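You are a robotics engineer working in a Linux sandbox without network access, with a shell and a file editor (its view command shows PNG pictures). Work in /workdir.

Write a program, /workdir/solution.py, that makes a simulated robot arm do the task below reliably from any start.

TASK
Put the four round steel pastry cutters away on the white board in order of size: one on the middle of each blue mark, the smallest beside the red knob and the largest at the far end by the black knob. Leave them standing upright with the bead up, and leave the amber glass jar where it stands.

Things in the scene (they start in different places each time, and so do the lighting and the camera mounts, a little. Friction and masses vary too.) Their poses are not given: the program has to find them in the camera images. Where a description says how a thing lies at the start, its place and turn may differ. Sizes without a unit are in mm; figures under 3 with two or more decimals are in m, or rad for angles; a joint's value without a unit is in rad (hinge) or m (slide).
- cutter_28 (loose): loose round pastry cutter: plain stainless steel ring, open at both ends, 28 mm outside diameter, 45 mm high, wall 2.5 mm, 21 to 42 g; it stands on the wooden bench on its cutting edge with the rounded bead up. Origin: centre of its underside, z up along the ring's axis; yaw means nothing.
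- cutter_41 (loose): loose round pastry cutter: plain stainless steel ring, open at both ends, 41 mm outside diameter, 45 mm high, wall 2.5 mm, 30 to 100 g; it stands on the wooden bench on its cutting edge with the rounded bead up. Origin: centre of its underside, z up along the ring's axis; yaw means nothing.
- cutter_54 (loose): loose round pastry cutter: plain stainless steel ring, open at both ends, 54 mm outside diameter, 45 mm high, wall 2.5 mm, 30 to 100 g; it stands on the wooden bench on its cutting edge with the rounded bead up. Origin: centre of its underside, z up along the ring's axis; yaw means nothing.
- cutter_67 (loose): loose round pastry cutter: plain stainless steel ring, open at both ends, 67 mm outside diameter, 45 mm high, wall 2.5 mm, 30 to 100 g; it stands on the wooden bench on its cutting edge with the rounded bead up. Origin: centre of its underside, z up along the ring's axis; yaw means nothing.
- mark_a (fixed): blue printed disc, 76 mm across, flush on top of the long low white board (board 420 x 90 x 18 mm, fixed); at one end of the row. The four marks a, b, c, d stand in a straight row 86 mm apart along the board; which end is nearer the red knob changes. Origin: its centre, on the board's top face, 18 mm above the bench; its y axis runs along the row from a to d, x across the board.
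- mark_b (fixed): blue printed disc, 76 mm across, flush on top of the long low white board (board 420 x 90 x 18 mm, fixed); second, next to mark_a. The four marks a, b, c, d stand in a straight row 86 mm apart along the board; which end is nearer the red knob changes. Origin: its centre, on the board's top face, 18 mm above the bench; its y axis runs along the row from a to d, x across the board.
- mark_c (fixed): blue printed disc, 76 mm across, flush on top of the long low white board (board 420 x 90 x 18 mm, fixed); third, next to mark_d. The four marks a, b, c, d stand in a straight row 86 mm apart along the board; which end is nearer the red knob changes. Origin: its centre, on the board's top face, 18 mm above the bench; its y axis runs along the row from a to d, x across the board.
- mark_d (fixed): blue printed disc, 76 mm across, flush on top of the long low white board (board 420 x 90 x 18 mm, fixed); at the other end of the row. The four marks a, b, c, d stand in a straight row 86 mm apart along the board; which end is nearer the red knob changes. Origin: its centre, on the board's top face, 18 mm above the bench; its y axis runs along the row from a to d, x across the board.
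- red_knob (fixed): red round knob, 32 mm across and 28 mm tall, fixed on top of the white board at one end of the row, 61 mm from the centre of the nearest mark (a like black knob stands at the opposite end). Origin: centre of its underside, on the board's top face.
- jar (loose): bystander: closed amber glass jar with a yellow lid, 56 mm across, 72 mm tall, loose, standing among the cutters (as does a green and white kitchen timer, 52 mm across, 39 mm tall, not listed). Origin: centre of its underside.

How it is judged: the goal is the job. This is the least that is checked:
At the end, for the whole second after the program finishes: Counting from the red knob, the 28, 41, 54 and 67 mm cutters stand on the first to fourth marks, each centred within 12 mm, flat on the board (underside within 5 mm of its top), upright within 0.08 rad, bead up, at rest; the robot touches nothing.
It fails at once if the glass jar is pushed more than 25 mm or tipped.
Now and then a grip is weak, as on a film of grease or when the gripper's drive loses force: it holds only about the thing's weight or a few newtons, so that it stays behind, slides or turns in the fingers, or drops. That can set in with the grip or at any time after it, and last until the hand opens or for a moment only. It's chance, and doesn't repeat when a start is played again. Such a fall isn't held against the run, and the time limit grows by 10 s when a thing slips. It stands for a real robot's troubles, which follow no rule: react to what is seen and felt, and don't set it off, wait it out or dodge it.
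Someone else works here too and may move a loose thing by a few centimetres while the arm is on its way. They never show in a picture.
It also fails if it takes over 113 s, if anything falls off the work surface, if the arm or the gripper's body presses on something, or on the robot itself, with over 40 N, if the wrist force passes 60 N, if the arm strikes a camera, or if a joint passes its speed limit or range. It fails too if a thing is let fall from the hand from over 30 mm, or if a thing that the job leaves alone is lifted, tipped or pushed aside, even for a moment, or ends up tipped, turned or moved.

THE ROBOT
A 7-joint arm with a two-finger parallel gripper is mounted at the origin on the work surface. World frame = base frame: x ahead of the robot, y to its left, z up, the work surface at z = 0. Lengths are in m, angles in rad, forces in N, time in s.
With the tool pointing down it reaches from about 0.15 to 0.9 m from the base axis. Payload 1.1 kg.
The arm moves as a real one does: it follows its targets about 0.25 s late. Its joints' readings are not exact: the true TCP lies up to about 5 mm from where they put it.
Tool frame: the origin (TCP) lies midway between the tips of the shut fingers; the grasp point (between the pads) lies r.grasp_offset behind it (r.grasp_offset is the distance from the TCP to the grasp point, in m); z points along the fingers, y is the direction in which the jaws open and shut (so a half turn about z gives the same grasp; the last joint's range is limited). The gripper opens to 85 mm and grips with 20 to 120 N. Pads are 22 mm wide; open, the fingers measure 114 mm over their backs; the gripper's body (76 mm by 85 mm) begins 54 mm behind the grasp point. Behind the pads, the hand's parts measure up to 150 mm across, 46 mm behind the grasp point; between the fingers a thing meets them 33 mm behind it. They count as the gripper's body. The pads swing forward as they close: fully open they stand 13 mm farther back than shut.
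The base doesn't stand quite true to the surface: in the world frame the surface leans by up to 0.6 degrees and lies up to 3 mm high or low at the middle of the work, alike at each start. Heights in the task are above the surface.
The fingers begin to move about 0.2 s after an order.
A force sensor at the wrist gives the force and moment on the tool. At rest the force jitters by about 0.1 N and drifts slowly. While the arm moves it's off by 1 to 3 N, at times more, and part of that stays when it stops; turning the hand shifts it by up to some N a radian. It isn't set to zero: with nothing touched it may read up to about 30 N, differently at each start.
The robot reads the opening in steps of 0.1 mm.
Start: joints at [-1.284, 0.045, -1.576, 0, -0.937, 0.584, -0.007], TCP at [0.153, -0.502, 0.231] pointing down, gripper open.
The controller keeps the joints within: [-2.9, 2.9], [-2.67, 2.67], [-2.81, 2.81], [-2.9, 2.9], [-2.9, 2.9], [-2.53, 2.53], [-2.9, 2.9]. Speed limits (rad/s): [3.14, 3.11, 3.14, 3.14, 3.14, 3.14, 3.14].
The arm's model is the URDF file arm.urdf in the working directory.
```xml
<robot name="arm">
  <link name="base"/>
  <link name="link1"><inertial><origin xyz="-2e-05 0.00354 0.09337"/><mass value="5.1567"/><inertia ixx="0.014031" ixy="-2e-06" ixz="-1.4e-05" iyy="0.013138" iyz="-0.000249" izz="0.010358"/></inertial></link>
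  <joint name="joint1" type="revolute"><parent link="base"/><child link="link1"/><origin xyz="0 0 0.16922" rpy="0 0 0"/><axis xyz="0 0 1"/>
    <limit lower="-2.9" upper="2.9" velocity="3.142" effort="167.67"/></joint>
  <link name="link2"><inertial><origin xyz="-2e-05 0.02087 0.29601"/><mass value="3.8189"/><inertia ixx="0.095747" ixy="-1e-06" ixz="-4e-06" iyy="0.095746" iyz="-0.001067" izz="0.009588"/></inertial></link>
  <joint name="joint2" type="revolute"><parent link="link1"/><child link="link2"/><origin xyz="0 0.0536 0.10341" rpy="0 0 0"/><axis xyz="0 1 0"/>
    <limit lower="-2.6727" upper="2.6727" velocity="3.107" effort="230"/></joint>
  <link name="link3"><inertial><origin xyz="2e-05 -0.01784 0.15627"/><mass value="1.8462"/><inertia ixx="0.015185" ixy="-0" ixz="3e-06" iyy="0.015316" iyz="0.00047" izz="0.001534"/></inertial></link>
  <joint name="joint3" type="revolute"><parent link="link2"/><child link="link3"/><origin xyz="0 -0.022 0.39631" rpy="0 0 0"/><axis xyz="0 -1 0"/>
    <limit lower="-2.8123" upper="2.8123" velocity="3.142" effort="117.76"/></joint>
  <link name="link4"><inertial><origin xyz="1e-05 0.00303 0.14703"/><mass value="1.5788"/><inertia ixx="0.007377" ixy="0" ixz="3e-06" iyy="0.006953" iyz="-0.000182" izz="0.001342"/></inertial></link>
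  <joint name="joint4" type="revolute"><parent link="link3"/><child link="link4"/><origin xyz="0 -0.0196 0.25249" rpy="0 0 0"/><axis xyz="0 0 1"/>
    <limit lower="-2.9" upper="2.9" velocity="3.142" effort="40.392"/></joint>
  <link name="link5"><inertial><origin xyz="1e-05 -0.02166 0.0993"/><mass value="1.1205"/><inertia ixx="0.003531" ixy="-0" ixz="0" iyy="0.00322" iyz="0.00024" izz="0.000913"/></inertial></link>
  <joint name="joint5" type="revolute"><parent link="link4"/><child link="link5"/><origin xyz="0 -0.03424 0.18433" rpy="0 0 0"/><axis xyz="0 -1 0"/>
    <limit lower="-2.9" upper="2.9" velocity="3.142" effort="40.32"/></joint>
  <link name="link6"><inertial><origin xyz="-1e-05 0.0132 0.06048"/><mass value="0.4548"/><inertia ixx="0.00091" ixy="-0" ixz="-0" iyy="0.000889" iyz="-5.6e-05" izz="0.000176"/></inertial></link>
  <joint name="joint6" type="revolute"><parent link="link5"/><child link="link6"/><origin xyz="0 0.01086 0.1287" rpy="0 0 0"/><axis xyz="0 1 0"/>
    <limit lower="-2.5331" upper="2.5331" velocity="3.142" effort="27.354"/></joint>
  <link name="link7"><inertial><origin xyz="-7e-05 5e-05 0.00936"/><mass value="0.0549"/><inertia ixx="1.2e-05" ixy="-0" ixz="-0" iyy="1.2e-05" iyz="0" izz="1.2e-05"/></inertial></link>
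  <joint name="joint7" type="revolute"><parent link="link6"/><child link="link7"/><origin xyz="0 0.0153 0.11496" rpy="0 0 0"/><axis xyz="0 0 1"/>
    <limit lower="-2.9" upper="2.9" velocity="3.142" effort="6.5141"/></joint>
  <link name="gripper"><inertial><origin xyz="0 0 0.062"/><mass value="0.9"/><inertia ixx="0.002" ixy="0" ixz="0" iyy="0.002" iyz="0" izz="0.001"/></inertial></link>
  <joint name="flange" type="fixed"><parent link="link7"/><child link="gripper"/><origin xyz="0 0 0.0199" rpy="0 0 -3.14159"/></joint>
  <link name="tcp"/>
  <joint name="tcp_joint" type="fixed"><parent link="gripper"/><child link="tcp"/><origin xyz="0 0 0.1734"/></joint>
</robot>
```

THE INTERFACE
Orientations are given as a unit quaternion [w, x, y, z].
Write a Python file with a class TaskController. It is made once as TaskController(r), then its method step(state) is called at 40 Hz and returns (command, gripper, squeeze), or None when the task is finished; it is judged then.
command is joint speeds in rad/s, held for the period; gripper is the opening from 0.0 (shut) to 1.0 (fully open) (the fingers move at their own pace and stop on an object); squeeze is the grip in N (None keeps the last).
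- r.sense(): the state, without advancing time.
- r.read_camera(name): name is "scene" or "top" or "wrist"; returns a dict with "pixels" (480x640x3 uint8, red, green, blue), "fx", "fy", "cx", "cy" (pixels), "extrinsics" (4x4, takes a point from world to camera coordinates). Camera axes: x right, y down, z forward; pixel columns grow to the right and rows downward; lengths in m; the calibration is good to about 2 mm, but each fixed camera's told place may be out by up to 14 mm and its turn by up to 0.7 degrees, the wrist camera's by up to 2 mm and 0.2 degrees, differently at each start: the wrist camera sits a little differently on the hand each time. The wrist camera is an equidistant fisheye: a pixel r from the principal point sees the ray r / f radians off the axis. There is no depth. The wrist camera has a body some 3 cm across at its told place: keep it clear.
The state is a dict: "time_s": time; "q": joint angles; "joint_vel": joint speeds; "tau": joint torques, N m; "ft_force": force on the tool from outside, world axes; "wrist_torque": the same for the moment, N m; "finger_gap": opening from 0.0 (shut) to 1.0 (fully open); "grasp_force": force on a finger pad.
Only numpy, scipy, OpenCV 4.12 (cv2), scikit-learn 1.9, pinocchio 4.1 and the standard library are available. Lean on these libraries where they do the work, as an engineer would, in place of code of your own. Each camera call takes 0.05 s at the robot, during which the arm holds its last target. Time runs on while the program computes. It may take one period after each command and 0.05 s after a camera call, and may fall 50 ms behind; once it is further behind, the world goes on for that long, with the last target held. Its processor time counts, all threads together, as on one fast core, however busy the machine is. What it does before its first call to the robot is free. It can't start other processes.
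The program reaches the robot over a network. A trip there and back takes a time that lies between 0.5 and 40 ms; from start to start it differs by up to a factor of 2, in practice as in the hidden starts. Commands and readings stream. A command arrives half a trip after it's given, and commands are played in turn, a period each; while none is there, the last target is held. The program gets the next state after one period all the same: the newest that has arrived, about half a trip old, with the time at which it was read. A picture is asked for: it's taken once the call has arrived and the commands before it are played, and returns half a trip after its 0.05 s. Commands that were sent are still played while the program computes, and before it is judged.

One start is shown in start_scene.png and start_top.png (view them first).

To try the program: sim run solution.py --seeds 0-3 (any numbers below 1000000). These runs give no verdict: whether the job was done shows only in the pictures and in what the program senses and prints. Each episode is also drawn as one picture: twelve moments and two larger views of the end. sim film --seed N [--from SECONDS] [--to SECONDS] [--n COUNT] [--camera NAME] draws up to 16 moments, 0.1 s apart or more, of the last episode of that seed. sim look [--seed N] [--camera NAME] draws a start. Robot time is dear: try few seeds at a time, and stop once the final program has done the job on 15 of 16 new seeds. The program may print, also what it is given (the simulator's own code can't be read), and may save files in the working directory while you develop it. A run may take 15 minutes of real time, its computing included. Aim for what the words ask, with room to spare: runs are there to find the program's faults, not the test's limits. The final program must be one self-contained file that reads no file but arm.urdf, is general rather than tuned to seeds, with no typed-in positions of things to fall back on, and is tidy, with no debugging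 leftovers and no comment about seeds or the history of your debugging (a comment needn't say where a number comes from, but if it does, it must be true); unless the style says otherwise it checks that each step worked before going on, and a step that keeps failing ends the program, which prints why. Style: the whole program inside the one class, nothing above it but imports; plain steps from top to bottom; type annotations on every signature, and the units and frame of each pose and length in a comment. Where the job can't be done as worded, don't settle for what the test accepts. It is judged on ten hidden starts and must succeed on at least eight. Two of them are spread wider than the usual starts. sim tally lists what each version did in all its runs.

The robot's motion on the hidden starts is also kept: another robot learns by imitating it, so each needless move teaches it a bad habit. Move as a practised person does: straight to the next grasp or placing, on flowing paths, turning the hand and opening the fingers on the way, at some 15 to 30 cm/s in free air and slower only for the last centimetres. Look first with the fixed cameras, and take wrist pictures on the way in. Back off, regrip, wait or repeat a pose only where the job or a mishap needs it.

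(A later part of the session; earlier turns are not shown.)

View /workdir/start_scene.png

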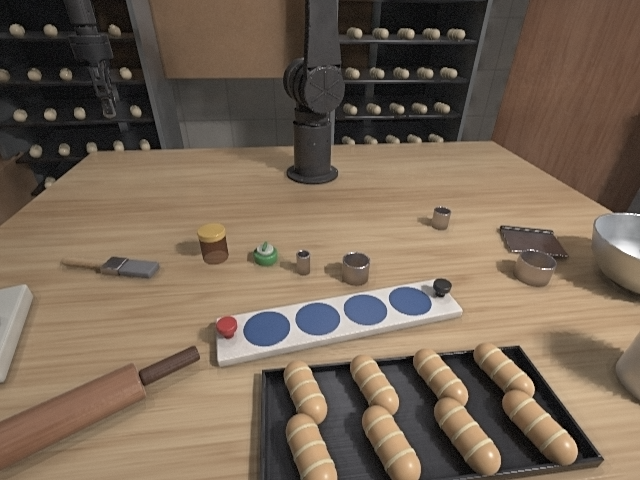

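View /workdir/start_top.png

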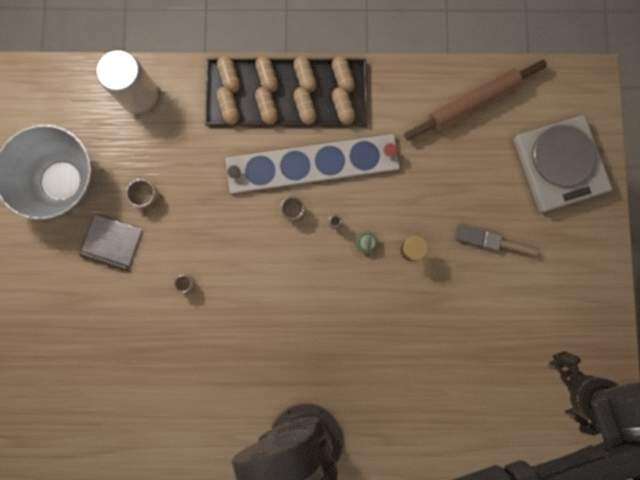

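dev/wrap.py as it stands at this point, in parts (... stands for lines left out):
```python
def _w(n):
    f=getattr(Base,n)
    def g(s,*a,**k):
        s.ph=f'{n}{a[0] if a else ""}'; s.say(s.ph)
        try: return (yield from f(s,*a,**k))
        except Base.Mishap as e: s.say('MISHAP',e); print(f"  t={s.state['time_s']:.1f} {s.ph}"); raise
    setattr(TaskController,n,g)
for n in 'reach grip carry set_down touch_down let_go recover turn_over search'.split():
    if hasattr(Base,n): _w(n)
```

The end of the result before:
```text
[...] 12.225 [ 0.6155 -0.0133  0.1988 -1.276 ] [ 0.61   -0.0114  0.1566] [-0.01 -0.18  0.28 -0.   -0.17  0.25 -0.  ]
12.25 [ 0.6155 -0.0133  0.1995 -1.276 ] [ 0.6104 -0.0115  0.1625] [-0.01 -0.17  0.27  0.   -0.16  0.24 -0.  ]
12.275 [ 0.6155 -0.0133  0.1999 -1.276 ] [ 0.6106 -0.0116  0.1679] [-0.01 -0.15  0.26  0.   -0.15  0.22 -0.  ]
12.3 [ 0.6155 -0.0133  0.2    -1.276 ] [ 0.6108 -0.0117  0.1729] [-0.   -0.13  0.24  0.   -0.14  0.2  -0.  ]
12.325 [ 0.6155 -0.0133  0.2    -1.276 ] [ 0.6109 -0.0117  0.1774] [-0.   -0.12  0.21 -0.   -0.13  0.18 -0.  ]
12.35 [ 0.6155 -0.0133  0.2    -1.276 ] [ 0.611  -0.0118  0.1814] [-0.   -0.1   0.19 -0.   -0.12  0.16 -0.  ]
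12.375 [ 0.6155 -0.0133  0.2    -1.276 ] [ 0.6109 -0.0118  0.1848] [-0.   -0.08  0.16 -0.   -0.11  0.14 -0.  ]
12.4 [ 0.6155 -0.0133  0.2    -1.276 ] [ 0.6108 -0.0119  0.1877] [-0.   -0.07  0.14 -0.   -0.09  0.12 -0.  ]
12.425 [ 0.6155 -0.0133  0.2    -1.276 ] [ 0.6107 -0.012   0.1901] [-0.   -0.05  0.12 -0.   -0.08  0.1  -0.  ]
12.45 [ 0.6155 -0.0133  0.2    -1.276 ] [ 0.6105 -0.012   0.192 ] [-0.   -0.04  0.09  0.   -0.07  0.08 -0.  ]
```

```bash
cd /workdir; python - <<'E'
s=open('solution.py').read()
s=s.replace("from scipy.optimize import least_squares","from scipy.optimize import differential_evolution, least_squares\nfrom scipy.spatial import KDTree")
s=s.replace('''    def is_home(''','''    def past_board_edge(self, points: np.ndarray) -> np.ndarray:
        """How far world points lie outside the board's outline, m; negative inside."""
        local = (points[..., :2] - self.board[:2]) @ [1, 1j] * np.exp(-1j * self.board[3])
        return np.maximum(abs(local.real) - self.BOARD_HALF[0], abs(local.imag) - self.BOARD_HALF[1])

    def floor(self, points: np.ndarray) -> np.ndarray:
        """World z of the board or bench under world points."""
        return self.board[2] - self.BOARD_HEIGHT * (self.past_board_edge(points) > 0)

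    def is_home(''')
s=s.replace('''    MARK_RADIUS =''','''    BOARD_HALF = (0.21, 0.045)  # m along and across the row
    MARK_RADIUS =''')
s=s.replace('''    def circle_scores(''','''    def fit_fallen(self, views: list[dict], i: int, near: np.ndarray) -> tuple[np.ndarray, np.ndarray, float]:
        """Middle, axis (either way round) and score of cutter i in any attitude around `near`."""
        spots = self.grid(np.r_[near[:2], 0.03], 0.13, 0.004)
        not_wood = self.cue(self.sample(views[0], spots) - views[0]["wood"], "blue") > 0.2
        spots = spots[cv2.blur(np.float32(not_wood), (15, 15)) > 0.02]
        others = self.obstacles(i)
        apart = np.linalg.norm(spots[:, None, :2] - others[:, :2], axis=2) - others[:, 3]
        cluttered = (self.clutter_distance(spots) < 0.004) & (self.past_board_edge(spots) > 0.01)
        spots = spots[(apart.min(axis=1) > 0.005) & ~cluttered]
        if len(spots) == 0:
            return near, self.UP, 0.0

        # Coarse: every spot, resting on end, aslant or on its side, at every heading.
        guesses = []
        for lean, headings in ((0, [0]), (22, range(0, 360, 45)), (68, range(0, 360, 30)), (90, range(0, 180, 12))):
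            for heading in np.radians(headings):
                axis = pin.rpy.rpyToMatrix(0.0, np.radians(lean), heading)[:, 2]
                spots[:, 2] = self.floor(spots) + self.half_height(i, axis)
                score = self.outline_score(views[0], i, spots, axis[None], 0.0025)
                guesses.append((score.max(), spots[score.argmax()].copy(), axis))

        def cost(poses: np.ndarray) -> np.ndarray:
            middles, axes = poses[:3].T, (poses[3:] / np.linalg.norm(poses[3:], axis=0)).T
            return -np.mean([self.outline_score(view, i, middles, axes, 0.0008) for view in views], axis=0)

        span = np.array([0.008, 0.008, 0.014, 0.25, 0.25, 0.25])  # m, and parts of the unit axis
        fits = [differential_evolution(cost, np.r_[middle, axis][:, None] + np.c_[-span, span], maxiter=50,
                                       popsize=8, tol=0.003, polish=False, vectorized=True, updating="deferred", seed=0)
                for _, middle, axis in sorted(guesses, key=lambda guess: -guess[0])[:6]]
        best = min(fits, key=lambda fit: fit.fun)
        return best.x[:3], best.x[3:] / np.linalg.norm(best.x[3:]), -best.fun

    def outline_score(self, view: dict, i: int, middles: np.ndarray, axes: np.ndarray, width: float) -> np.ndarray:
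        """Per pose, the share of cutter i's outline that has an edge within `width` in the picture."""
        radius, half = float(self.RADIUS[i]), float(self.HEIGHT[i] / 2)
        to_eye, axes = np.float32(view["eye"] - middles)[:, None], np.float32(axes)[:, None]
        along = (to_eye * axes).sum(axis=2, keepdims=True)
        front = to_eye - along * axes
        distance = np.linalg.norm(front, axis=2, keepdims=True) + 1e-6
        front, axes = front / distance, axes * np.copysign(1, along)
        side = np.cross(axes, front)
        limb = np.arccos(np.minimum(radius / distance, 1))  # rad from the front to where the wall turns away
        steps = np.linspace(-0.88, 0.88, 9, dtype=np.float32)[:, None]

        points, tangents = [], []
        back = np.where(abs(along) > half, np.pi + steps * (np.pi - limb), 0.9 * steps * limb)
        for end, angle in ((half, steps * limb), (half, back), (-half, steps * limb)):
            points.append(end * axes + radius * (np.cos(angle) * front + np.sin(angle) * side))
            tangents.append(np.cos(angle) * side - np.sin(angle) * front)
        for angle in (-limb, limb):
            points.append(half * steps * axes + radius * (np.cos(angle) * front + np.sin(angle) * side))
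            tangents.append(np.ones_like(steps) * axes)
        points, tangents = np.hstack(points), np.hstack(tangents)
        across = np.cross(tangents, to_eye - points)
        across /= np.linalg.norm(across, axis=2, keepdims=True)
        points = points + np.float32(middles)[:, None]

        def change(direction: np.ndarray) -> np.ndarray:
            step = self.sample(view, points + width * direction) - self.sample(view, points - width * direction)
            return abs(step[..., 1]) + 2 * abs(self.cue(step, "blue"))

        return np.nan_to_num(np.tanh((change(across) - change(tangents)) / 0.2)).mean(axis=1)

    def bead_evidence(self, view: dict, i: int, middle: np.ndarray, axis: np.ndarray) -> float:
        """How much groove and glint show on the wall at the end that `axis` points to."""
        side = np.cross(axis, view["eye"] - middle)
        side /= np.linalg.norm(side)
        angles = np.linspace(-0.9, 0.9, 25)[:, None, None]
        wall = middle + self.RADIUS[i] * (np.cos(angles) * np.cross(side, axis) + np.sin(angles) * side)
        along = self.HEIGHT[i] / 2 + np.linspace(-0.005, 0.0015, 27)[:, None]
        rises = np.diff(np.nan_to_num(self.sample(view, wall + along * axis)[..., 1]), axis=1)
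        return np.mean(abs(rises).sum(axis=1) - abs(rises.sum(axis=1)))

    def half_height(self, i: int, axis: np.ndarray) -> float:
        """How far cutter i's middle is above its lowest point, m."""
        return self.RADIUS[i] * np.hypot(axis[0], axis[1]) + self.HEIGHT[i] / 2 * abs(axis[2])

    def clutter_distance(self, points: np.ndarray) -> np.ndarray:
        """Level distance from world points to the nearest low clutter, board included, m."""
        return KDTree((self.clutter + self.top_error())[:, :2]).query(points[..., :2])[0]

    def circle_scores(''')
open('solution.py','w').write(s)
E
cd dev; cat >> off.py <<'E'
from c import proj
def draw(c,v,i,m,a):
    u0=proj(v,m,True); im=cv2.resize(cv2.getRectSubPix(v['pixels'],(160,160),tuple(map(float,u0))),None,fx=2,fy=2,interpolation=cv2.INTER_CUBIC)
    s=np.cross(a,[.3,.2,1]);s/=np.linalg.norm(s);w=np.cross(a,s);t=np.linspace(0,6.28,20)[:,None]
    for e,col in((1,(0,255,0)),(-1,(255,0,0))):
        for p in (proj(v,m+e*.0225*a+c.RADIUS[i]*(np.cos(t)*s+np.sin(t)*w),True)-u0)*2+159.5: cv2.circle(im,tuple(p.round().astype(int)),1,col,-1)
    return im
E
cat > fall.py <<'E'
import sys; sys.path.insert(0,'/workdir/dev')
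from off import *
o=[]
for s,k,i,(x,y) in((2,0,0,(187,100)),(2,1,0,(165,55)),(3,0,0,(263,132)),(3,1,0,(285,32)),(3,2,2,(255,155)),(3,2,1,(232,246)),(4,0,0,(233,145)),(4,2,2,(210,137)),(4,3,2,(187,205)),(4,3,3,(315,135))):
    p=[p for p in run(s)[1] if p['ph'][:4]=='drop' and p['name']=='wrist'][k]
    c=T(R(s));c.survey();c.board=p['board'];c.board_error=(c.board-c.top_board)[:3]*[1,1,0];c.where=p['where'].copy();c.where[:4]=0
    g=c.grid(c.BENCH_MIDDLE+[0,0,.03],.5,.005).reshape(-1,3); n=g[np.linalg.norm(proj(p,g,True)-[x/.62,y/.62],axis=1).argmin()]
    t=time.process_time(); m,a,sc=c.fit_fallen([p],i,n+[.04,-.03,0]); e=[c.bead_evidence(p,i,m,a*q) for q in(1,-1)]
    if e[1]>e[0]:a=-a
    print(s,i,m,a,round(sc,2),np.round(e,2),round(time.process_time()-t,2)); o.append(draw(c,p,i,m,a))
sheet(o,5,1)
E
python fall.py
```

View /workdir/dev/a.png

```text
2 0 [ 0.7711 -0.1018  0.0272] [ 0.3867  0.1559 -0.9089] 0.93 [0.01 0.01] 2.62
2 0 [ 0.7702 -0.1017  0.0288] [-0.4762 -0.049   0.878 ] 0.94 [0.03 0.02] 2.53
3 0 [ 0.6299 -0.1182  0.0396] [-0.0561  0.3691 -0.9277] 0.86 [0. 0.] 0.74
3 0 [ 0.6282 -0.1094  0.0503] [-0.0285  0.0117  0.9995] 0.88 [0.01 0.01] 0.59
3 2 [0.6642 0.0957 0.0654] [ 0.0556 -0.4331  0.8997] 0.95 [0.03 0.01] 3.37
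3 1 [0.5271 0.1987 0.0195] [0.8954 0.4452 0.0097] 0.93 [0.81 0.3 ] 3.21
4 0 [0.483  0.2019 0.0135] [ 0.2519 -0.2011  0.9466] 0.88 [0.02 0.  ] 0.68
4 2 [ 0.612  -0.0523  0.0433] [ 0.1299 -0.348   0.9284] 0.94 [0.02 0.01] 3.23
4 2 [ 0.6522 -0.0753  0.0574] [ 0.0829  0.4745 -0.8763] 0.96 [0.02 0.02] 3.57
4 3 [ 0.6503 -0.1444  0.0274] [-0.0555 -0.1555  0.9863] 1.0 [0.03 0.02] 0.67
```

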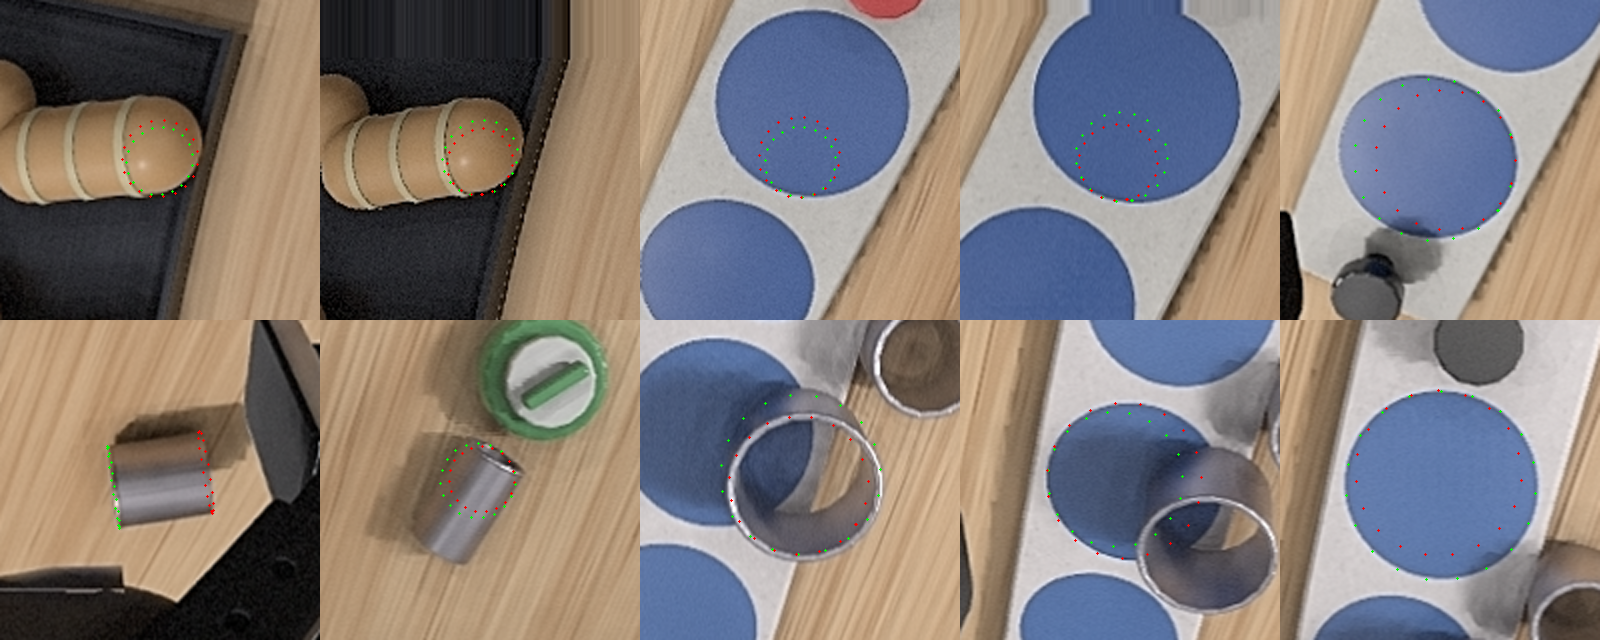

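```bash
cd /workdir; python - <<'E'
s=open('solution.py').read()
a=s.index("        points, tangents = [], []"); b=s.index("    def bead_evidence")
s=s[:a]+'''        # The near end's front and back arcs, the far end's front arc, and the wall's two sides.
        points, tangents, lengths = [], [], []
        for end, middle, spread in ((half, 0, limb), (half, np.pi, (np.pi - limb) * (abs(along) > half)), (-half, 0, limb)):
            cos, sin = np.cos(middle + steps * spread), np.sin(middle + steps * spread)
            points.append(end * axes + radius * (cos * front + sin * side))
            tangents.append(cos * side - sin * front)
            lengths.append(radius * spread)
        for angle in (-limb, limb):
            points.append(half * steps * axes + radius * (np.cos(angle) * front + np.sin(angle) * side))
            tangents.append(np.ones_like(steps) * axes)
            lengths.append(half * np.sign(limb))
        points, tangents = np.hstack(points), np.hstack(tangents)
        across = np.cross(tangents, to_eye - points)
        shown = np.linalg.norm(across, axis=2) + 1e-9
        weights = shown * np.hstack(lengths)[..., 0].repeat(len(steps), axis=1)
        points = points + np.float32(middles)[:, None]

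        def change(direction: np.ndarray) -> np.ndarray:
            step = self.sample(view, points + width * direction) - self.sample(view, points - width * direction)
            return abs(step[..., 1]) + 2 * abs(self.cue(step, "blue"))

        edge = np.nan_to_num(np.tanh((change(across / shown[..., None]) - change(tangents)) / 0.2))
        behind = self.to_level(view, points, self.board[2]) @ np.complex64([1, 1j, 0])
        for x, y, _ in self.on_board(self.MARK_ALONG):  # the marks' own edges prove little
            edge[abs(abs(behind - complex(x, y)) - self.MARK_RADIUS) < 0.001 + width] *= 0.3
        return np.average(edge, axis=1, weights=weights)

'''+s[b:]
s=s.replace("rays[:, 2:]","rays[..., 2:]")
s=s.replace("(self.clutter_distance(spots) < 0.004)","(self.clutter_distance(spots) < 0.006)")
open('solution.py','w').write(s)
E
python dev/fall.py
```

View /workdir/dev/a.png

```text
2 0 [ 0.7735 -0.1099  0.0277] [ 0.4897 -0.1077 -0.8652] 0.79 [0.02 0.26] 2.97
2 0 [ 0.6352 -0.1029  0.0352] [ 0.847  -0.5305 -0.0346] 0.88 [1.3  1.58] 2.99
3 0 [ 0.5324 -0.1632  0.008 ] [-0.9996  0.004  -0.0282] 0.86 [0.47 0.76] 0.81
3 0 [ 0.5315 -0.1652  0.0088] [-0.9993  0.0208 -0.0319] 0.78 [0.37 0.85] 0.75
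3 2 [0.5476 0.0491 0.0203] [-0.9797  0.1992  0.0225] 0.91 [0.98 0.38] 4.31
3 1 [0.5261 0.2014 0.0168] [0.9073 0.4203 0.0062] 0.95 [0.79 0.27] 3.92
4 0 [0.6443 0.1778 0.0469] [ 0.9139 -0.0556  0.4021] 0.81 [0.58 0.5 ] 0.8
4 2 [ 0.6069 -0.048   0.0369] [-0.1825  0.2757 -0.9438] 0.94 [0.01 0.01] 4.35
4 2 [ 0.6109 -0.0473  0.0249] [0.0312 0.0251 0.9992] 0.83 [0.63 0.19] 4.13
4 3 [ 0.4786 -0.1824  0.0183] [-0.0413  0.0052  0.9991] 0.94 [0.24 0.15] 0.78
```

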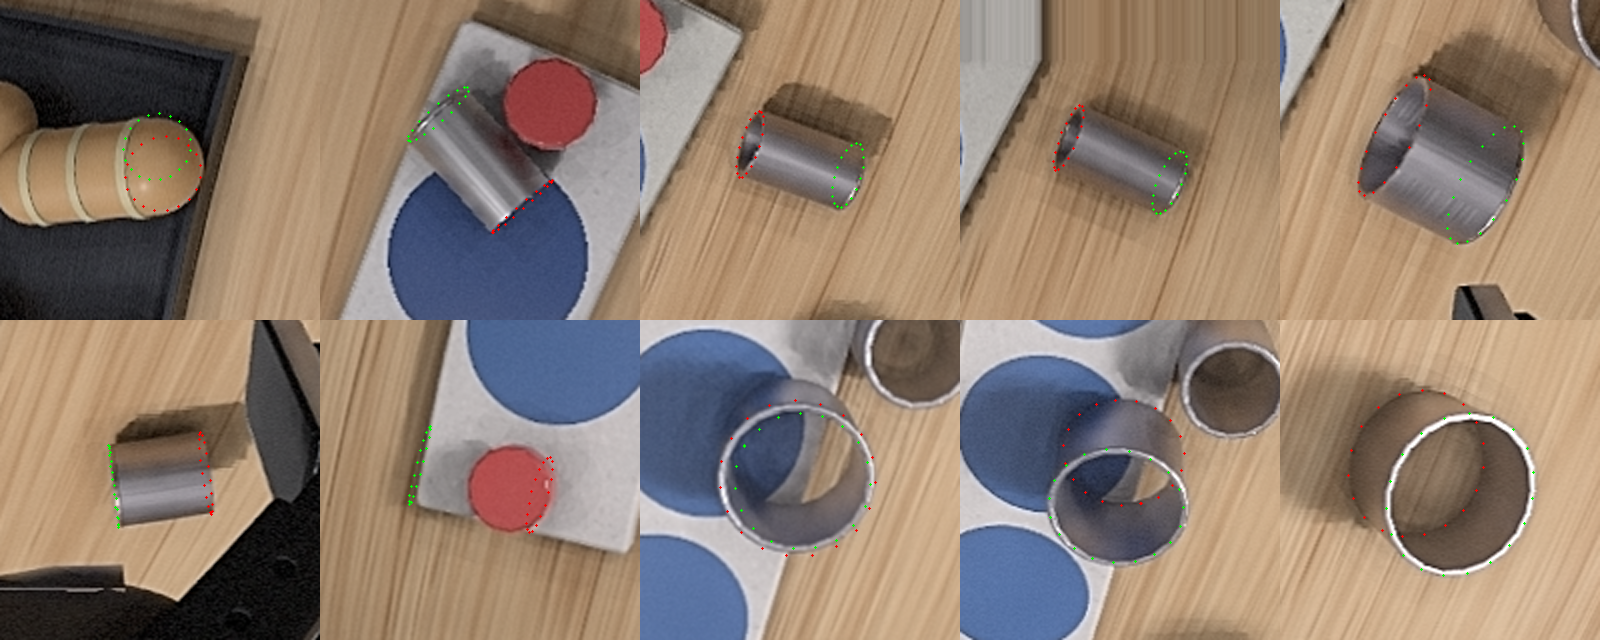

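```bash
cd /workdir; cp solution.py dev/v1.py; python - <<'E'
s=open('solution.py').read()
a=s.index("    # ------------------------------------------------------------------ the job"); b=s.index("    # ----------------------------------------------------------------- geometry")
s=s[:a]+'''    # ------------------------------------------------------------------ the job

    def run(self) -> Generator:
        try:
            self.survey()
            tries = [0] * 4
            while left := [i for i in self.CUTTERS if not self.is_home(i)]:
                i = self.choose_next(left)
                tries[i] += 1
                if tries[i] > self.TRIES:
                    raise self.GiveUp(f"{self.NAME[i]} is not on its mark after {self.TRIES} tries")
                try:
                    if not self.is_between_fingers(i):
                        yield from self.approach(i)
                        if self.is_home(i):
                            continue
                        yield from self.line_up(i)
                    yield from self.take(i)
                    stopover = yield from self.carry(i)
                    yield from self.set_down(i, stopover)
                    yield from self.let_go(i)
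                except self.Mishap as mishap:
                    print(f"Mishap with {self.NAME[i]}: {mishap}")
                    yield from self.recover(i)
            print("All four cutters stand on their marks.")
        except self.GiveUp as reason:
            print(f"Stopped: {reason}")
        yield from self.play(self.end_time() + 0.3)

    def choose_next(self, left: list[int]) -> int:
        """The first cutter of the shortest round, putting off a hemmed-in one."""
        marks = self.on_board(self.MARK_ALONG)

        def length(order: tuple[int, ...]) -> float:
            starts = np.vstack([self.goal[:3], marks[list(order[:-1])]])
            return np.linalg.norm((self.where[list(order)] - starts)[:, :2], axis=1).sum()

        handicap = {i: 100 * max(0.0, 0.008 - self.choose_yaw(i, self.where[i])[1]) - self.is_between_fingers(i)
                    for i in left}
        return min(permutations(left), key=lambda order: length(order) + handicap[order[0]])[0]

    def approach(self, i: int) -> Generator:
        """Travel over cutter i, and find it with the wrist camera on the way in."""
        self.move(z=self.LOOK_HEIGHT)
        if self.pose[2] < self.LOOK_HEIGHT:
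            yield from self.play(self.end_time() - 0.3)
        self.opening = 2 * (self.RADIUS[i] + self.PLAY)
        end = self.move(xy=self.where[i], yaw=self.choose_yaw(i, self.where[i])[0])
        yield from self.play(end - 0.2)
        if i not in self.look():
            yield from self.play(end + 0.1)
            if i not in self.look():
                raise self.Mishap("it is not where it was seen")

    def line_up(self, i: int) -> Generator:
        """Sink to just above cutter i, and look once more in case anything was moved."""
        for _ in range(self.TRIES):
            aim = self.where[i].copy()
            yaw, room = self.choose_yaw(i, aim)
            if room < 0.0:
                raise self.Mishap("there is no room for the fingers")
            yield from self.play(self.move(xy=aim, yaw=yaw) - 0.4)
            end = self.move(z=aim[2] + self.grip_height(i) + self.GRIP_DEPTH + 0.02)
            yield from self.play(end - 0.12, guard=True)
            if i not in self.look():
                raise self.Mishap("it was lost from sight")
            moved = np.linalg.norm((self.where[i] - aim)[:2]) > 0.006
            if not moved and self.room(i, self.where[i], [yaw], self.obstacles(i))[0] > 0.0:
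                return
            yield from self.play(self.move(z=self.CLEAR_HEIGHT) - 0.15)
        raise self.Mishap("it keeps moving")

    def take(self, i: int) -> Generator:
        """Lower the fingers around upright cutter i and close them."""
        self.move(xy=self.where[i])
        end = self.move(z=self.where[i, 2] + self.grip_height(i), speed=0.1)
        yield from self.play(end + 0.05, guard=True)
        yield from self.grip(2 * self.RADIUS[i])

    def carry(self, i: int) -> Generator:
        """Lift cutter i clear of what lies on the way and take it over its mark.

        If the grip goes slack, returns the nearest free place on the way (world), to regrip there.
        """
        start, mark = self.where[i].copy(), self.on_board(self.MARK_ALONG)[i]
        way = np.linspace(start, mark, 60)
        end = self.move(z=self.highest_near(i, way) + 0.02 + self.grip_height(i))
        yield from self.play((self.clock + end) / 2, while_firm=True)
        if self.is_firm():
            end = self.move(xy=mark, yaw=self.choose_yaw(i, mark)[0])
            yield from self.play(end - 0.22, guard=True, while_firm=True)
        if self.is_firm():
            return None

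        print(f"The grip on {self.NAME[i]} went slack.")
        way[1:-1, 2] = self.floor(way[1:-1])
        places = np.vstack([mark, start, way[self.is_free(i, way)]])
        nearest = np.linalg.norm(places[:, :2] - self.pose[:2], axis=1).argmin()
        if nearest == 0:
            return None
        self.halt()
        return places[nearest]

    def set_down(self, i: int, stopover: np.ndarray | None) -> Generator:
        """Line held cutter i up with its mark, or with the stopover, and lower it onto that."""
        hand = self.tool()
        view = self.picture("wrist")
        self.find_board(view)
        foot = np.array([0.0, 0.0, self.grip_height(i)])  # m, tool frame: the cutter's underside
        seen = self.measure_cutter(view, i, hand.act(foot), 0.02)
        if seen is not None:
            foot = hand.actInv(seen)
        self.where[i] = self.on_board(self.MARK_ALONG)[i] if stopover is None else stopover
        target = self.where[i] - self.rotation(self.goal) @ foot
        yield from self.play(self.move(xy=target) - 0.25)
        yield from self.touch_down(target[2], 0.0015 if seen is not None else 0.02)

    def let_go(self, i: int) -> Generator:
        """Open the fingers, rise if cutter i is on its mark, and check that it stands."""
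        yield from self.release(2 * self.RADIUS[i])
        if self.is_home(i):
            yield from self.play(self.move(z=self.LOOK_HEIGHT) - 0.3)
        if i not in self.look():
            raise self.Mishap("it is not seen standing where it was put")

    def grip(self, width: float) -> Generator:
        """Close the fingers, and check that they press on something `width` m wide."""
        self.opening = 0.0
        deadline, firm = self.clock + 1.2, 0
        while firm < 2:
            yield self.command()
            firm = firm + 1 if abs(self.gap() - width) < 0.004 and self.is_firm() else 0
            if self.clock > deadline or self.gap() < width - 0.006:
                raise self.Mishap("the fingers found no firm hold")
        self.held_width, self.taken_at = width, self.goal.copy()

    def touch_down(self, z: float, doubt: float) -> Generator:
        """Lower the TCP to world height z, the last `doubt` m slowly, until the load is felt to rest."""
        unloaded = self.state["ft_force"][2]
        end, creeping = self.move(z=z + doubt, speed=0.15), False
        while self.state["ft_force"][2] - unloaded < 5.0:
            if not self.is_firm() and self.tool().translation[2] < z:
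                break  # slack fingers slide down the cutter and pass on no force
            if self.clock >= end:
                if creeping:
                    raise self.Mishap("no surface was felt under it")
                end, creeping = self.move(z=z - 0.012, speed=0.012) + 0.3, True
            yield from self.play(self.clock + self.PERIOD)
        self.halt()
        self.held_width = None

    def release(self, width: float) -> Generator:
        """Open the fingers clear of something `width` m wide, and use their delay for a glance."""
        self.opening = width + 2 * self.PLAY
        yield self.command()
        self.glance()
        deadline = self.clock + 2.0
        while self.gap() < width + 0.002:
            if self.clock > deadline:
                raise self.GiveUp("the gripper does not open")
            yield self.command()

    # ------------------------------------------------------------------ mishaps

    def recover(self, i: int) -> Generator:
        """Get back to an empty hand and cutter i seen standing, bead up."""
        for _ in range(self.TRIES):
            try:
                yield from self.free_hand(i)
                if i in self.look():
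                    return
                middle, axis = yield from self.search(i)
                if i in self.look():
                    return
                yield from self.turn_over(i, middle, axis)
            except self.Mishap as mishap:
                print(f"Mishap with {self.NAME[i]}: {mishap}")
        raise self.GiveUp(f"{self.NAME[i]} could not be found and stood up")

    def free_hand(self, i: int) -> Generator:
        """Stop, put back cutter i if it is still held, open, and rise with the hand upright."""
        self.halt()
        if self.held_width is not None and self.gap() > self.held_width - 0.005:
            x, y, z, yaw, tilt = self.taken_at
            yield from self.play(self.move(z=self.TURN_HEIGHT) - 0.2)
            yield from self.play(self.move(xy=np.array([x, y]), yaw=yaw, tilt=tilt))
            yield from self.touch_down(z, 0.02)
            self.where[i] = x, y, self.floor(self.taken_at)
        if self.lost_at is not None:
            self.where[i] = *self.lost_at[:2], self.floor(self.lost_at)
        self.held_width = self.lost_at = None
        yield from self.release(max(2 * self.RADIUS[i], self.gap() * self.is_firm()))
        yield from self.play(self.move(z=max(self.CLEAR_HEIGHT, self.goal[2])) - 0.1)
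        self.move(tilt=0.0)
        yield from self.play(self.end_time() + 0.2)

    def search(self, i: int) -> Generator:
        """Look for fallen cutter i from above; returns its middle and its axis towards the bead."""
        around = self.where[i].copy()
        yield from self.play(self.move(z=self.SEARCH_HEIGHT) - 0.4)
        for offset in ((0, 0), (0, 0.2), (0, -0.2), (-0.2, 0), (0.15, 0), (-0.2, 0.2), (-0.2, -0.2)):
            near = around + [*offset, 0]
            if not 0.25 < np.linalg.norm(near[:2]) < 0.8:
                continue
            ahead, sideways, _ = self.rotation(self.goal).T
            views = []
            for shift in (-0.04, 0.04):
                yield from self.play(self.move(xy=near - 0.03 * ahead + shift * sideways) + 0.2)
                views.append(self.picture("wrist"))
            middle, axis, score = self.fit_fallen(views, i, self.guess_fallen(views, i, near))
            if score < 0.55:
                continue
            self.move(xy=middle - 0.04 * ahead, z=self.CLEAR_HEIGHT)
            yield from self.play(self.end_time() + 0.3)
            views.append(self.picture("wrist"))
            middle, axis, score = self.fit_fallen(views, i, [(middle, axis)] * 2)
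            if score > 0.6:
                self.where[i] = *middle[:2], middle[2] - self.half_height(i, axis)
                return middle, self.towards_bead(views, i, middle, axis)
            yield from self.play(self.move(z=self.SEARCH_HEIGHT) - 0.4)
        raise self.Mishap("it is nowhere to be seen")

    def turn_over(self, i: int, middle: np.ndarray, axis: np.ndarray) -> Generator:
        """Take fallen cutter i with a leaning hand, turn its bead upwards and put it on the free bench."""
        pick, width, turn = self.plan_fallen_grip(i, middle, axis)
        self.opening = width + 2 * self.PLAY
        yield from self.play(self.move(xy=pick, z=self.LOOK_HEIGHT, yaw=pick[3], tilt=pick[4]) - 0.1)
        yield from self.play(self.move(z=pick[2] + 0.035) - 0.1, guard=True)
        yield from self.play(self.move(z=pick[2], speed=0.04) + 0.2, guard=True)
        yield from self.grip(width)
        place, spot = self.plan_fallen_place(i, middle, axis, pick, turn)
        yield from self.play(self.move(z=self.TURN_HEIGHT) - 0.25)
        yield from self.play(self.move(xy=place, yaw=place[3], tilt=place[4]) - 0.1)
        self.where[i] = spot
        yield from self.touch_down(place[2], 0.008)
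        yield from self.release(width)

    def plan_fallen_grip(self, i: int, middle: np.ndarray, axis: np.ndarray) -> tuple[np.ndarray, float, float]:
        """The hand pose and width for gripping fallen cutter i, and the change of tilt to follow."""
        lean, heading = np.arccos(axis[2]), np.arctan2(axis[1], axis[0])
        turn = lean if lean < 2.1 else lean - np.pi / 2  # one on its head is first laid on its side
        headings = np.arange(0, 2 * np.pi, 0.3) if abs(axis[2]) > 0.985 else [heading]
        depth = min(0.008, self.RADIUS[i] - 0.012)  # m that the fingertips reach past its middle
        # Rows of yaw, tilt, width, depth, change of tilt and cost.
        options = [(h + (sign < 0) * np.pi, sign * turn * share, 2 * self.RADIUS[i], depth, -sign * turn,
                    abs(share - 0.5)) for h in headings for sign in (1, -1) for share in (0.3, 0.5, 0.65)]
        if abs(axis[2]) < 0.3:  # a hemmed-in one can be taken out by its ends
            options += [(heading + yaw, 0.0, self.HEIGHT[i], reach, 0.0, 2.0 - 50 * reach)
                        for yaw in (-np.pi / 2, np.pi / 2) for reach in (0.006, -0.006)]
        bearing = np.arctan2(middle[1], middle[0])
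        things = np.vstack([self.obstacles(i), self.clutter_near(middle)])
        plans = []
        for yaw, tilt, width, reach, change, cost in options:
            twist = (yaw - bearing + np.pi) % (2 * np.pi) - np.pi
            pose = np.r_[middle, bearing + twist, tilt]
            pose[:3] += self.rotation(pose)[:, 2] * (reach + self.setback(width))
            room = self.hand_gap(pose, width + 2 * self.PLAY, things)
            if abs(twist) < self.MAX_TWIST and room > 0.0:
                plans.append((cost + 0.2 * abs(twist) + 400 * max(0.008 - room, 0), pose, width, change))
        if not plans:
            raise self.GiveUp(f"{self.NAME[i]} has fallen where the fingers cannot reach it")
        return min(plans, key=lambda plan: plan[0])[1:]

    def plan_fallen_place(self, i: int, middle: np.ndarray, axis: np.ndarray, pick: np.ndarray,
                          turn: float) -> tuple[np.ndarray, np.ndarray]:
        """The hand pose that puts turned cutter i on the bench near by, and the spot (world)."""
        spots = self.grid(middle, 0.24, 0.03).reshape(-1, 3)
        spots = spots[self.is_free(i, spots) & (abs(np.linalg.norm(spots[:, :2], axis=1) - 0.46) < 0.12)]
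        spots[:, 2] = self.floor(spots)
        plans = []
        for spot in spots[np.linalg.norm(spots - middle, axis=1).argsort()]:
            things = np.vstack([self.obstacles(i), self.clutter_near(spot)])
            for twist in np.radians([-120, -90, -45, 0, 45, 90, 120]):
                pose = np.r_[spot, np.arctan2(spot[1], spot[0]) + twist, pick[4] + turn]
                swing = self.rotation(pose) @ self.rotation(pick).T
                pose[:3] += self.half_height(i, swing @ axis) * self.UP + swing @ (pick[:3] - middle)
                inwards = max(0.0, -pose[4] * np.cos(twist))  # leaning towards the base cramps the arm
                if self.hand_gap(pose, self.MAX_OPENING, things) > 0.02:
                    plans.append((abs(pose[3] - pick[3]) + 3 * inwards, pose))
            if plans:
                return min(plans, key=lambda plan: plan[0])[1], spot
        raise self.Mishap("there is no free place to turn it")

'''+s[b:]
a=s.index("    def grip_height"); b=s.index("    # ------------------------------------------------------------------- vision")
s=s[:a]+'''    def is_between_fingers(self, i: int) -> bool:
        offset = self.goal[:3] - self.where[i]
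        return bool(np.linalg.norm(offset[:2]) < 0.006 and offset[2] < self.HEIGHT[i])

    def is_free(self, i: int, spots: np.ndarray) -> np.ndarray:
        """Which world points on the bench have room for cutter i and the fingers."""
        needed = self.RADIUS[i] + 0.03
        return (self.clutter_distance(spots) > needed) & (self.obstacle_distance(i, spots) > needed + 0.02)

    def setback(self, opening: float) -> float:
        """How far the fingertips stand behind the TCP at an opening, m."""
        return 0.013 * (opening / self.MAX_OPENING) ** 3

    def grip_height(self, i: int) -> float:
        """Height of the TCP over the underside of upright cutter i when gripping it, m."""
        return self.HEIGHT[i] - self.GRIP_DEPTH - self.setback(2 * self.RADIUS[i])

    def half_height(self, i: int, axis: np.ndarray) -> float:
        """How far cutter i's middle is above its lowest point, m."""
        return self.RADIUS[i] * np.hypot(axis[0], axis[1]) + self.HEIGHT[i] / 2 * abs(axis[2])

    def obstacles(self, i: int) -> np.ndarray:
        """Posts [x, y, z of the top, radius] (m, world) for all loose things but i, and the knobs."""
        things = np.c_[self.where + np.outer(self.HEIGHT, self.UP), self.RADIUS]
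        knobs = self.on_board(self.KNOB_ALONG) + self.KNOB_HEIGHT * self.UP
        return np.vstack([np.delete(things, i, axis=0), np.c_[knobs, [self.KNOB_RADIUS] * 2]])

    def obstacle_distance(self, i: int, points: np.ndarray) -> np.ndarray:
        """Level distance from world points to the nearest obstacle, m."""
        posts = self.obstacles(i)
        return (cdist(points[:, :2], posts[:, :2]) - posts[:, 3]).min(axis=1)

    def clutter_near(self, point: np.ndarray) -> np.ndarray:
        """Posts for the clutter, whose height is not seen: as the board's close by, taller farther off."""
        xy = (self.clutter + self.top_error())[:, :2]
        distance = np.linalg.norm(xy - point[:2], axis=1)
        return np.c_[xy, self.board[2] + 0.035 * (distance > 0.1), np.zeros(len(xy))][distance < 0.2][::3]

    def clutter_distance(self, points: np.ndarray) -> np.ndarray:
        """Level distance from world points to the nearest clutter, board included, m."""
        return KDTree((self.clutter + self.top_error())[:, :2]).query(points[:, :2])[0]

    def highest_near(self, i: int, way: np.ndarray) -> float:
        """World z of the highest top near the way of cutter i; things on the bench may have been moved."""
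        posts = self.obstacles(i)
        gaps = cdist(posts[:, :2], way[:, :2]).min(axis=1) - posts[:, 3] - self.RADIUS[i]
        near = gaps < np.where(self.past_board_edge(posts) < 0, 0.02, 0.065)
        return posts[near, 2].max(initial=self.board[2])

    def hand_gap(self, pose: np.ndarray, opening: float, posts: np.ndarray) -> float:
        """The least distance between the posts and the hand at a pose, m."""
        half, tips = opening / 2, -self.setback(opening)
        # Balls [x, y, z, radius] (m, tool frame): a finger's pad and links; body, wrist and camera.
        finger = np.array([(x, half + 0.008, tips - back, 0.008) for x in (-0.005, 0.005) for back in (0.007, 0.022)]
                          + [(0, half + 0.01, tips - 0.048, 0.017), (0, half / 2 + 0.034, -0.07, 0.02)])
        balls = np.vstack([finger, finger * [1, -1, 1, 1],
                           (0, 0, -0.115, 0.05), (0, 0, -0.2, 0.05), (0.082, 0.009, -0.142, 0.025)])
        centres = pose[:3] + balls[:, :3] @ self.rotation(pose).T
        beside = np.maximum(cdist(centres[:, :2], posts[:, :2]) - posts[:, 3], 0)
        above = np.maximum(centres[:, 2:] - posts[:, 2], 0)
        return (np.sqrt(beside ** 2 + above ** 2) - balls[:, 3:]).min(initial=1.0)

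    def room(self, i: int, foot: np.ndarray, yaws: Sequence[float], posts: np.ndarray) -> np.ndarray:
        """Per yaw, the gap (m) from the posts to the hand open around upright cutter i at `foot`."""
        x, y, z = foot + self.grip_height(i) * self.UP
        posts = posts[np.hypot(posts[:, 0] - x, posts[:, 1] - y) - posts[:, 3] < 0.1]
        opening = 2 * (self.RADIUS[i] + self.PLAY)
        return np.array([self.hand_gap(np.array([x, y, z, yaw, 0.0]), opening, posts) for yaw in yaws])

    def choose_yaw(self, i: int, foot: np.ndarray) -> tuple[float, float]:
        """The yaw that leaves room around cutter i at `foot` for the least turn, and that room."""
        bearing = np.arctan2(foot[1], foot[0])
        yaws = self.goal[3] + np.radians(np.arange(-180, 181, 7.5))
        yaws = yaws[abs(yaws - bearing) < self.MAX_TWIST]
        room = self.room(i, foot, yaws, self.obstacles(i))
        clutter_room = self.room(i, foot, yaws, self.clutter_near(foot))
        cost = (200 * np.maximum(0.018 - room, 0) + 150 * np.maximum(0.012 - clutter_room, 0)
                + 0.5 * abs(yaws - self.goal[3]) + 0.2 * abs(yaws - bearing))
        return yaws[cost.argmin()], room[cost.argmin()]

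'''+s[b:]
a=s.index("    def fit_fallen"); b=s.index("    def outline_score")
s=s[:a]+'''    def guess_fallen(self, views: list[dict], i: int, near: np.ndarray) -> list[tuple[np.ndarray, np.ndarray]]:
        """The likeliest middles and axes (world) of cutter i, resting in any attitude around `near`."""
        spots = self.grid(np.r_[near[:2], 0.03], 0.13, 0.004)
        change = self.sample(self.picture("scene"), spots) - self.sample(self.first_scene, spots)
        change = np.nan_to_num(change[..., 0])
        sharp_change = abs(change - cv2.blur(change, (11, 11))) > 0.2  # unlike the arm's soft shadow
        spots = spots[cv2.blur(np.float32(sharp_change), (17, 17)) > 0.02]
        cluttered = (self.clutter_distance(spots) < 0.004) & (self.past_board_edge(spots) > 0.01)
        spots = spots[(self.obstacle_distance(i, spots) > 0.005) & ~cluttered]
        if len(spots) == 0:
            return []
        guesses = []
        for lean, headings in ((0, [0]), (22, range(0, 360, 45)), (68, range(0, 360, 30)), (90, range(0, 180, 12))):
            for heading in np.radians(headings):
                axis = pin.rpy.rpyToMatrix(0.0, np.radians(lean), heading)[:, 2]
                spots[:, 2] = self.floor(spots) + self.half_height(i, axis)
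                score = sum(self.outline_score(view, i, spots, axis[None], 0.0025) for view in views)
                guesses.append((score.max(), spots[score.argmax()].copy(), axis))
        return [guess[1:] for guess in sorted(guesses, key=lambda guess: -guess[0])[:6]]

    def fit_fallen(self, views: list[dict], i: int,
                   guesses: list[tuple[np.ndarray, np.ndarray]]) -> tuple[np.ndarray, np.ndarray, float]:
        """Middle, axis (either way round) and score of the best fit of cutter i near the guesses."""
        if not guesses:
            return self.where[i], self.UP, 0.0

        def cost(poses: np.ndarray) -> np.ndarray:
            middles, axes = poses[:3].T, poses[3:] / np.linalg.norm(poses[3:], axis=0)
            score = np.mean([self.outline_score(view, i, middles, axes.T, 0.0008) for view in views], axis=0)
            return 4 * abs(poses[2] - self.floor(middles) - self.half_height(i, axes)) - score

        span = np.array([0.008, 0.008, 0.012, 0.25, 0.25, 0.25])  # m, then parts of the unit axis
        fits = [differential_evolution(cost, np.r_[guess][:, None] + np.c_[-span, span], maxiter=50, popsize=8,
                                       tol=0.003, polish=False, vectorized=True, updating="deferred", rng=k)
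                for k, guess in enumerate(guesses)]
        best = min(fits, key=lambda fit: fit.fun)
        return best.x[:3], best.x[3:] / np.linalg.norm(best.x[3:]), -best.fun

'''+s[b:]
a=s.index("    def half_height",s.index("def bead_evidence")); b=s.index("    def circle_scores")
s=s[:a]+s[b:]
s=s.replace('''    def bead_evidence(''','''    def towards_bead(self, views: list[dict], i: int, middle: np.ndarray, axis: np.ndarray) -> np.ndarray:
        """The axis of cutter i, which shows no level bead, turned to point at its bead end."""
        if abs(axis[2]) > 0.99:  # on its head
            return -self.UP
        if abs(axis[2]) > 0.7:  # aslant: taken as bead up, which is checked once it stands
            return axis * np.sign(axis[2])
        return max(axis, -axis, key=lambda end: sum(self.bead_evidence(view, i, middle, end) for view in views))

    def bead_evidence(''')
s=s.replace("radius, half = float(self.RADIUS[i]),","radius, half = float(self.RADIUS[i] - 0.0005),")
s=s.replace('''    def look(self)''','''    def glance(self) -> None:
        """Notice in a top picture whether anything away from the hand has been moved."""
        view = self.picture("top")
        for i in range(6):
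            if np.linalg.norm(self.where[i, :2] - self.pose[:2]) > 0.06:
                expected = self.where[i] - self.top_error() + self.CIRCLE_HEIGHT[i] * self.UP
                points, score = self.circle_scores(view, expected, 0.06, self.CIRCLE_RADIUS[i],
                                                   self.CIRCLE_LOOK[i], 0.0015)
                unmoved = score[np.linalg.norm(points - expected, axis=1) < 0.014].max()
                if score.max() > max(0.45 if i == self.TIMER else 0.65, unmoved + 0.2):
                    self.where[i] += points[score.argmax()] - expected
                    self.top_where[i, :2] = points[score.argmax(), :2]

    def look(self)''')
s=s.replace('''        self.top_board, self.top_where =''','''        self.first_scene = self.picture("scene")
        self.top_board, self.top_where =''')
a=s.index("    def halt"); b=s.index("    def command")
s=s[:a]+'''    def halt(self) -> None:
        """Drop all strokes, and take back the rise or descent that the lagging arm has yet to make."""
        self.strokes, self.goal = [], self.pose.copy()
        self.move(z=self.tool().translation[2], accel=4.0)

    def play(self, until: float, guard: bool = False, while_firm: bool = False) -> Generator:
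        """Play the strokes until a time, watching for a lost load and, if guarded, for a knock."""
        unloaded = self.state["ft_force"]
        while self.clock < until - 1e-6 and (self.is_firm() or not while_firm):
            yield self.command()
            if self.held_width is not None and self.gap() < self.held_width - 0.005:
                self.held_width, self.lost_at = None, self.tool().translation
                raise self.Mishap("it slipped from the fingers")
            if guard and np.linalg.norm(self.state["ft_force"] - unloaded) > 10.0:
                raise self.Mishap("the hand met something")

'''+s[b:]
s=s.replace("speed: float = SPEED) -> float:","speed: float = SPEED, accel: float = ACCEL) -> float:").replace("min(speed / self.ACCEL, np.sqrt(length / self.ACCEL))","min(speed / accel, np.sqrt(length / accel))")
s=s.replace('''        return 0.085 * self.state["finger_gap"]
''','''        return self.MAX_OPENING * self.state["finger_gap"]

    def is_firm(self) -> bool:
        return self.state["grasp_force"] > 0.4 * self.SQUEEZE
''').replace("self.opening / 0.085","self.opening / self.MAX_OPENING")
s=s.replace('''        self.opening = 0.085  # m, commanded
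''','''        self.opening = self.MAX_OPENING  # m, commanded
        self.held_width = None  # m across what is in the fingers
        self.taken_at = None  # hand pose at which that was gripped
        self.lost_at = None  # m, world: the TCP when it slipped out
''')
s=s.replace('''    SQUEEZE =''','''    CLEAR_HEIGHT = 0.095  # m, world z of the TCP just above everything loose
    TURN_HEIGHT = 0.15  # m, world z of the TCP when turning a fallen cutter
    SEARCH_HEIGHT = 0.2  # m, world z of the TCP when looking for one
    MAX_TWIST = 2.2  # rad between the hand's yaw and its bearing from the base
    MAX_OPENING = 0.085  # m
    SQUEEZE =''').replace("TRIES = 4","TRIES = 5")
s=s.replace('''    RADIUS = np.array([0.014''','''    NAME = ("the 28 mm cutter", "the 41 mm cutter", "the 54 mm cutter", "the 67 mm cutter", "the jar", "the timer")
    RADIUS = np.array([0.014''').replace('f"nothing {self.RADIUS[i] * 2000:.0f} mm across"','f"{self.NAME[i]} is not seen"')
s=s.replace("import Generator","import Generator, Sequence").replace("import KDTree","import KDTree\nfrom scipy.spatial.distance import cdist")
open('solution.py','w').write(s)
w=open('dev/wrap.py').read()
w=w.replace("'reach grip carry","'approach line_up take free_hand carry").replace("""f'{n}{a[0] if a else ""}'""","""f'{n}{a[0] if a and isinstance(a[0],int) else ""}'""")
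w=w.replace("    def step(",'''    def fit_fallen(s,*a):
        r=super().fit_fallen(*a); s.say('fit',*r); print('   fit',*r); return r
    def plan_fallen_grip(s,*a):
        r=super().plan_fallen_grip(*a); s.say('plan',*a,*r); print('   plan',a[2],*r); return r
    def glance(s):
        w=s.where.copy(); super().glance()
        if abs(w-s.where).max()>0: print('   glance',round(s.state['time_s'],1),np.linalg.norm(w-s.where,axis=1))
    def step(''')
open('dev/wrap.py','w').write(w)
E
cat > dev/ik.py <<'E'
import sys; sys.path.insert(0,'/workdir/dev')
from off import *
import pinocchio as pin
for r in (.33,.45,.58,.7):
  for tw in (0,.8,1.57,2.15):
    o=[]
    for t in (-1.1,-.79,.79,1.1):
        c=T(R(0)); e=0;v=0;qm=np.zeros(7);zl=9
        for kw in (dict(xy=np.array([r,0]),z=.125,yaw=0),dict(yaw=tw,tilt=t),dict(z=.015),dict(z=.15),dict(tilt=0)):
            for cm in c.play(c.move(**kw)):
                M=c.tool(c.q); e=max(e,np.linalg.norm(M.translation-c.pose[:3])); v=max(v,abs(cm[0]).max()); qm=np.maximum(qm,abs(c.q)); zl=min(zl,c.data.oMi[5].translation[2],c.data.oMi[6].translation[2])
        o.append(f'e{e*1e3:3.0f} v{v:.1f} z{zl:.2f} {qm[2:].round(1)}')
    print(r,tw,*o,sep=' | ')
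E
python dev/ik.py
```

```text
0.33 | 0 | e192 v2.4 z0.25 [2.7 1.6 2.7 0.9 0.9] | e138 v2.4 z0.27 [2.7 0.3 2.6 1.7 0.5] | e  0 v1.5 z0.23 [2.2 0.  1.1 0.9 0.2] | e  0 v1.5 z0.15 [2.2 0.  1.2 1.1 0.2]
0.33 | 0.8 | e 19 v2.4 z0.15 [2.7 1.  1.  0.9 2.7] | e 10 v2.4 z0.22 [2.6 0.8 1.  0.7 2.3] | e  0 v1.3 z0.24 [2.2 0.3 1.1 0.8 0.8] | e  0 v1.3 z0.16 [2.2 0.4 1.2 1.  0.8]
0.33 | 1.57 | e  6 v2.4 z0.15 [2.4 0.7 1.  0.9 2.7] | e  2 v2.4 z0.23 [2.4 0.6 1.  0.8 2.6] | e  0 v1.9 z0.24 [2.2 0.6 1.  0.7 1.6] | e  0 v1.9 z0.16 [2.2 0.7 1.1 0.8 1.6]
0.33 | 2.15 | e  2 v2.4 z0.15 [2.4 0.6 1.1 1.  2.8] | e  0 v2.4 z0.23 [2.3 0.5 1.  0.9 2.7] | e  0 v2.4 z0.24 [2.5 0.8 1.  0.6 2.2] | e  0 v2.4 z0.16 [2.4 0.9 1.1 0.7 2.2]
0.45 | 0 | e269 v2.4 z0.18 [2.7 0.4 2.1 1.4 0.4] | e 65 v2.4 z0.25 [2.7 0.6 1.  0.6 0.6] | e  0 v1.3 z0.23 [2.  0.  1.1 1.  0.1] | e  0 v1.3 z0.15 [2.  0.  1.2 1.3 0.1]
0.45 | 0.8 | e 19 v2.4 z0.15 [2.5 1.2 1.  0.7 2.7] | e  7 v2.4 z0.22 [2.4 1.  1.  0.6 2.2] | e  0 v1.1 z0.24 [2.  0.4 1.1 0.9 0.8] | e  0 v1.1 z0.16 [2.  0.5 1.2 1.1 0.8]
0.45 | 1.57 | e  4 v2.4 z0.15 [2.2 0.8 1.  0.9 2.6] | e  1 v2.4 z0.23 [2.1 0.6 1.  0.7 2.4] | e  0 v1.6 z0.24 [2.  0.7 1.  0.7 1.6] | e  0 v1.6 z0.16 [2.  0.8 1.1 0.8 1.6]
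0.45 | 2.15 | e  1 v2.4 z0.15 [2.1 0.6 1.1 1.1 2.7] | e  0 v2.4 z0.23 [2.1 0.5 1.  0.9 2.6] | e  0 v2.2 z0.24 [2.3 0.9 1.  0.6 2.2] | e  0 v2.2 z0.16 [2.3 1.1 1.  0.7 2.2]
0.58 | 0 | e158 v2.4 z0.15 [2.6 1.8 1.6 1.7 1.8] | e 61 v2.4 z0.23 [2.5 0.8 1.  0.8 0.9] | e  0 v1.6 z0.23 [1.8 0.  1.1 1.2 0.1] | e  0 v1.9 z0.15 [1.8 0.  1.2 1.6 0.1]
0.58 | 0.8 | e 20 v2.4 z0.15 [2.2 1.4 1.  0.6 2.6] | e  5 v2.4 z0.22 [2.1 1.1 1.  0.6 2.1] | e  0 v1.2 z0.24 [1.8 0.4 1.1 1.  0.8] | e  0 v1.2 z0.16 [1.8 0.6 1.1 1.3 0.8]
0.58 | 1.57 | e  2 v2.4 z0.15 [1.9 0.9 1.  0.8 2.4] | e  0 v2.4 z0.22 [1.8 0.7 1.  0.7 2.3] | e  0 v1.5 z0.24 [1.8 0.7 1.  0.8 1.6] | e  0 v1.5 z0.16 [1.8 0.9 1.  0.9 1.6]
0.58 | 2.15 | e  0 v2.4 z0.15 [1.8 0.7 1.1 1.1 2.5] | e  0 v2.3 z0.23 [1.8 0.5 1.1 1.  2.5] | e  0 v2.0 z0.24 [2.  1.  1.  0.7 2.2] | e  0 v2.1 z0.16 [2.  1.2 1.  0.8 2.2]
0.7 | 0 | e  9 v2.4 z0.15 [2.3 0.2 1.  0.6 0.2] | e157 v2.4 z0.23 [2.1 2.8 1.8 2.3 2.8] | e  2 v2.4 z0.23 [1.8 0.  1.3 1.7 0.1] | e214 v2.4 z0.10 [1.8 0.  1.  2.5 0.1]
0.7 | 0.8 | e 18 v2.4 z0.15 [1.9 1.4 1.  0.6 2.4] | e  3 v2.4 z0.22 [1.8 1.1 1.  0.6 2. ] | e  0 v1.7 z0.24 [1.8 0.5 1.1 1.3 0.8] | e  0 v2.1 z0.16 [1.8 0.8 1.2 1.7 0.9]
0.7 | 1.57 | e  1 v2.4 z0.14 [1.8 0.9 1.  0.8 2.3] | e  0 v2.4 z0.22 [1.8 0.7 1.  0.7 2.2] | e  0 v1.5 z0.24 [1.8 0.7 1.  0.9 1.6] | e  0 v1.5 z0.17 [1.8 0.9 1.  1.1 1.6]
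0.7 | 2.15 | e  0 v2.4 z0.14 [1.8 0.8 1.2 1.4 2.3] | e  0 v2.2 z0.22 [1.8 0.6 1.1 1.1 2.4] | e  0 v1.9 z0.24 [1.8 1.  1.  0.8 2.2] | e  0 v1.9 z0.16 [1.8 1.3 1.  0.9 2.2]
```

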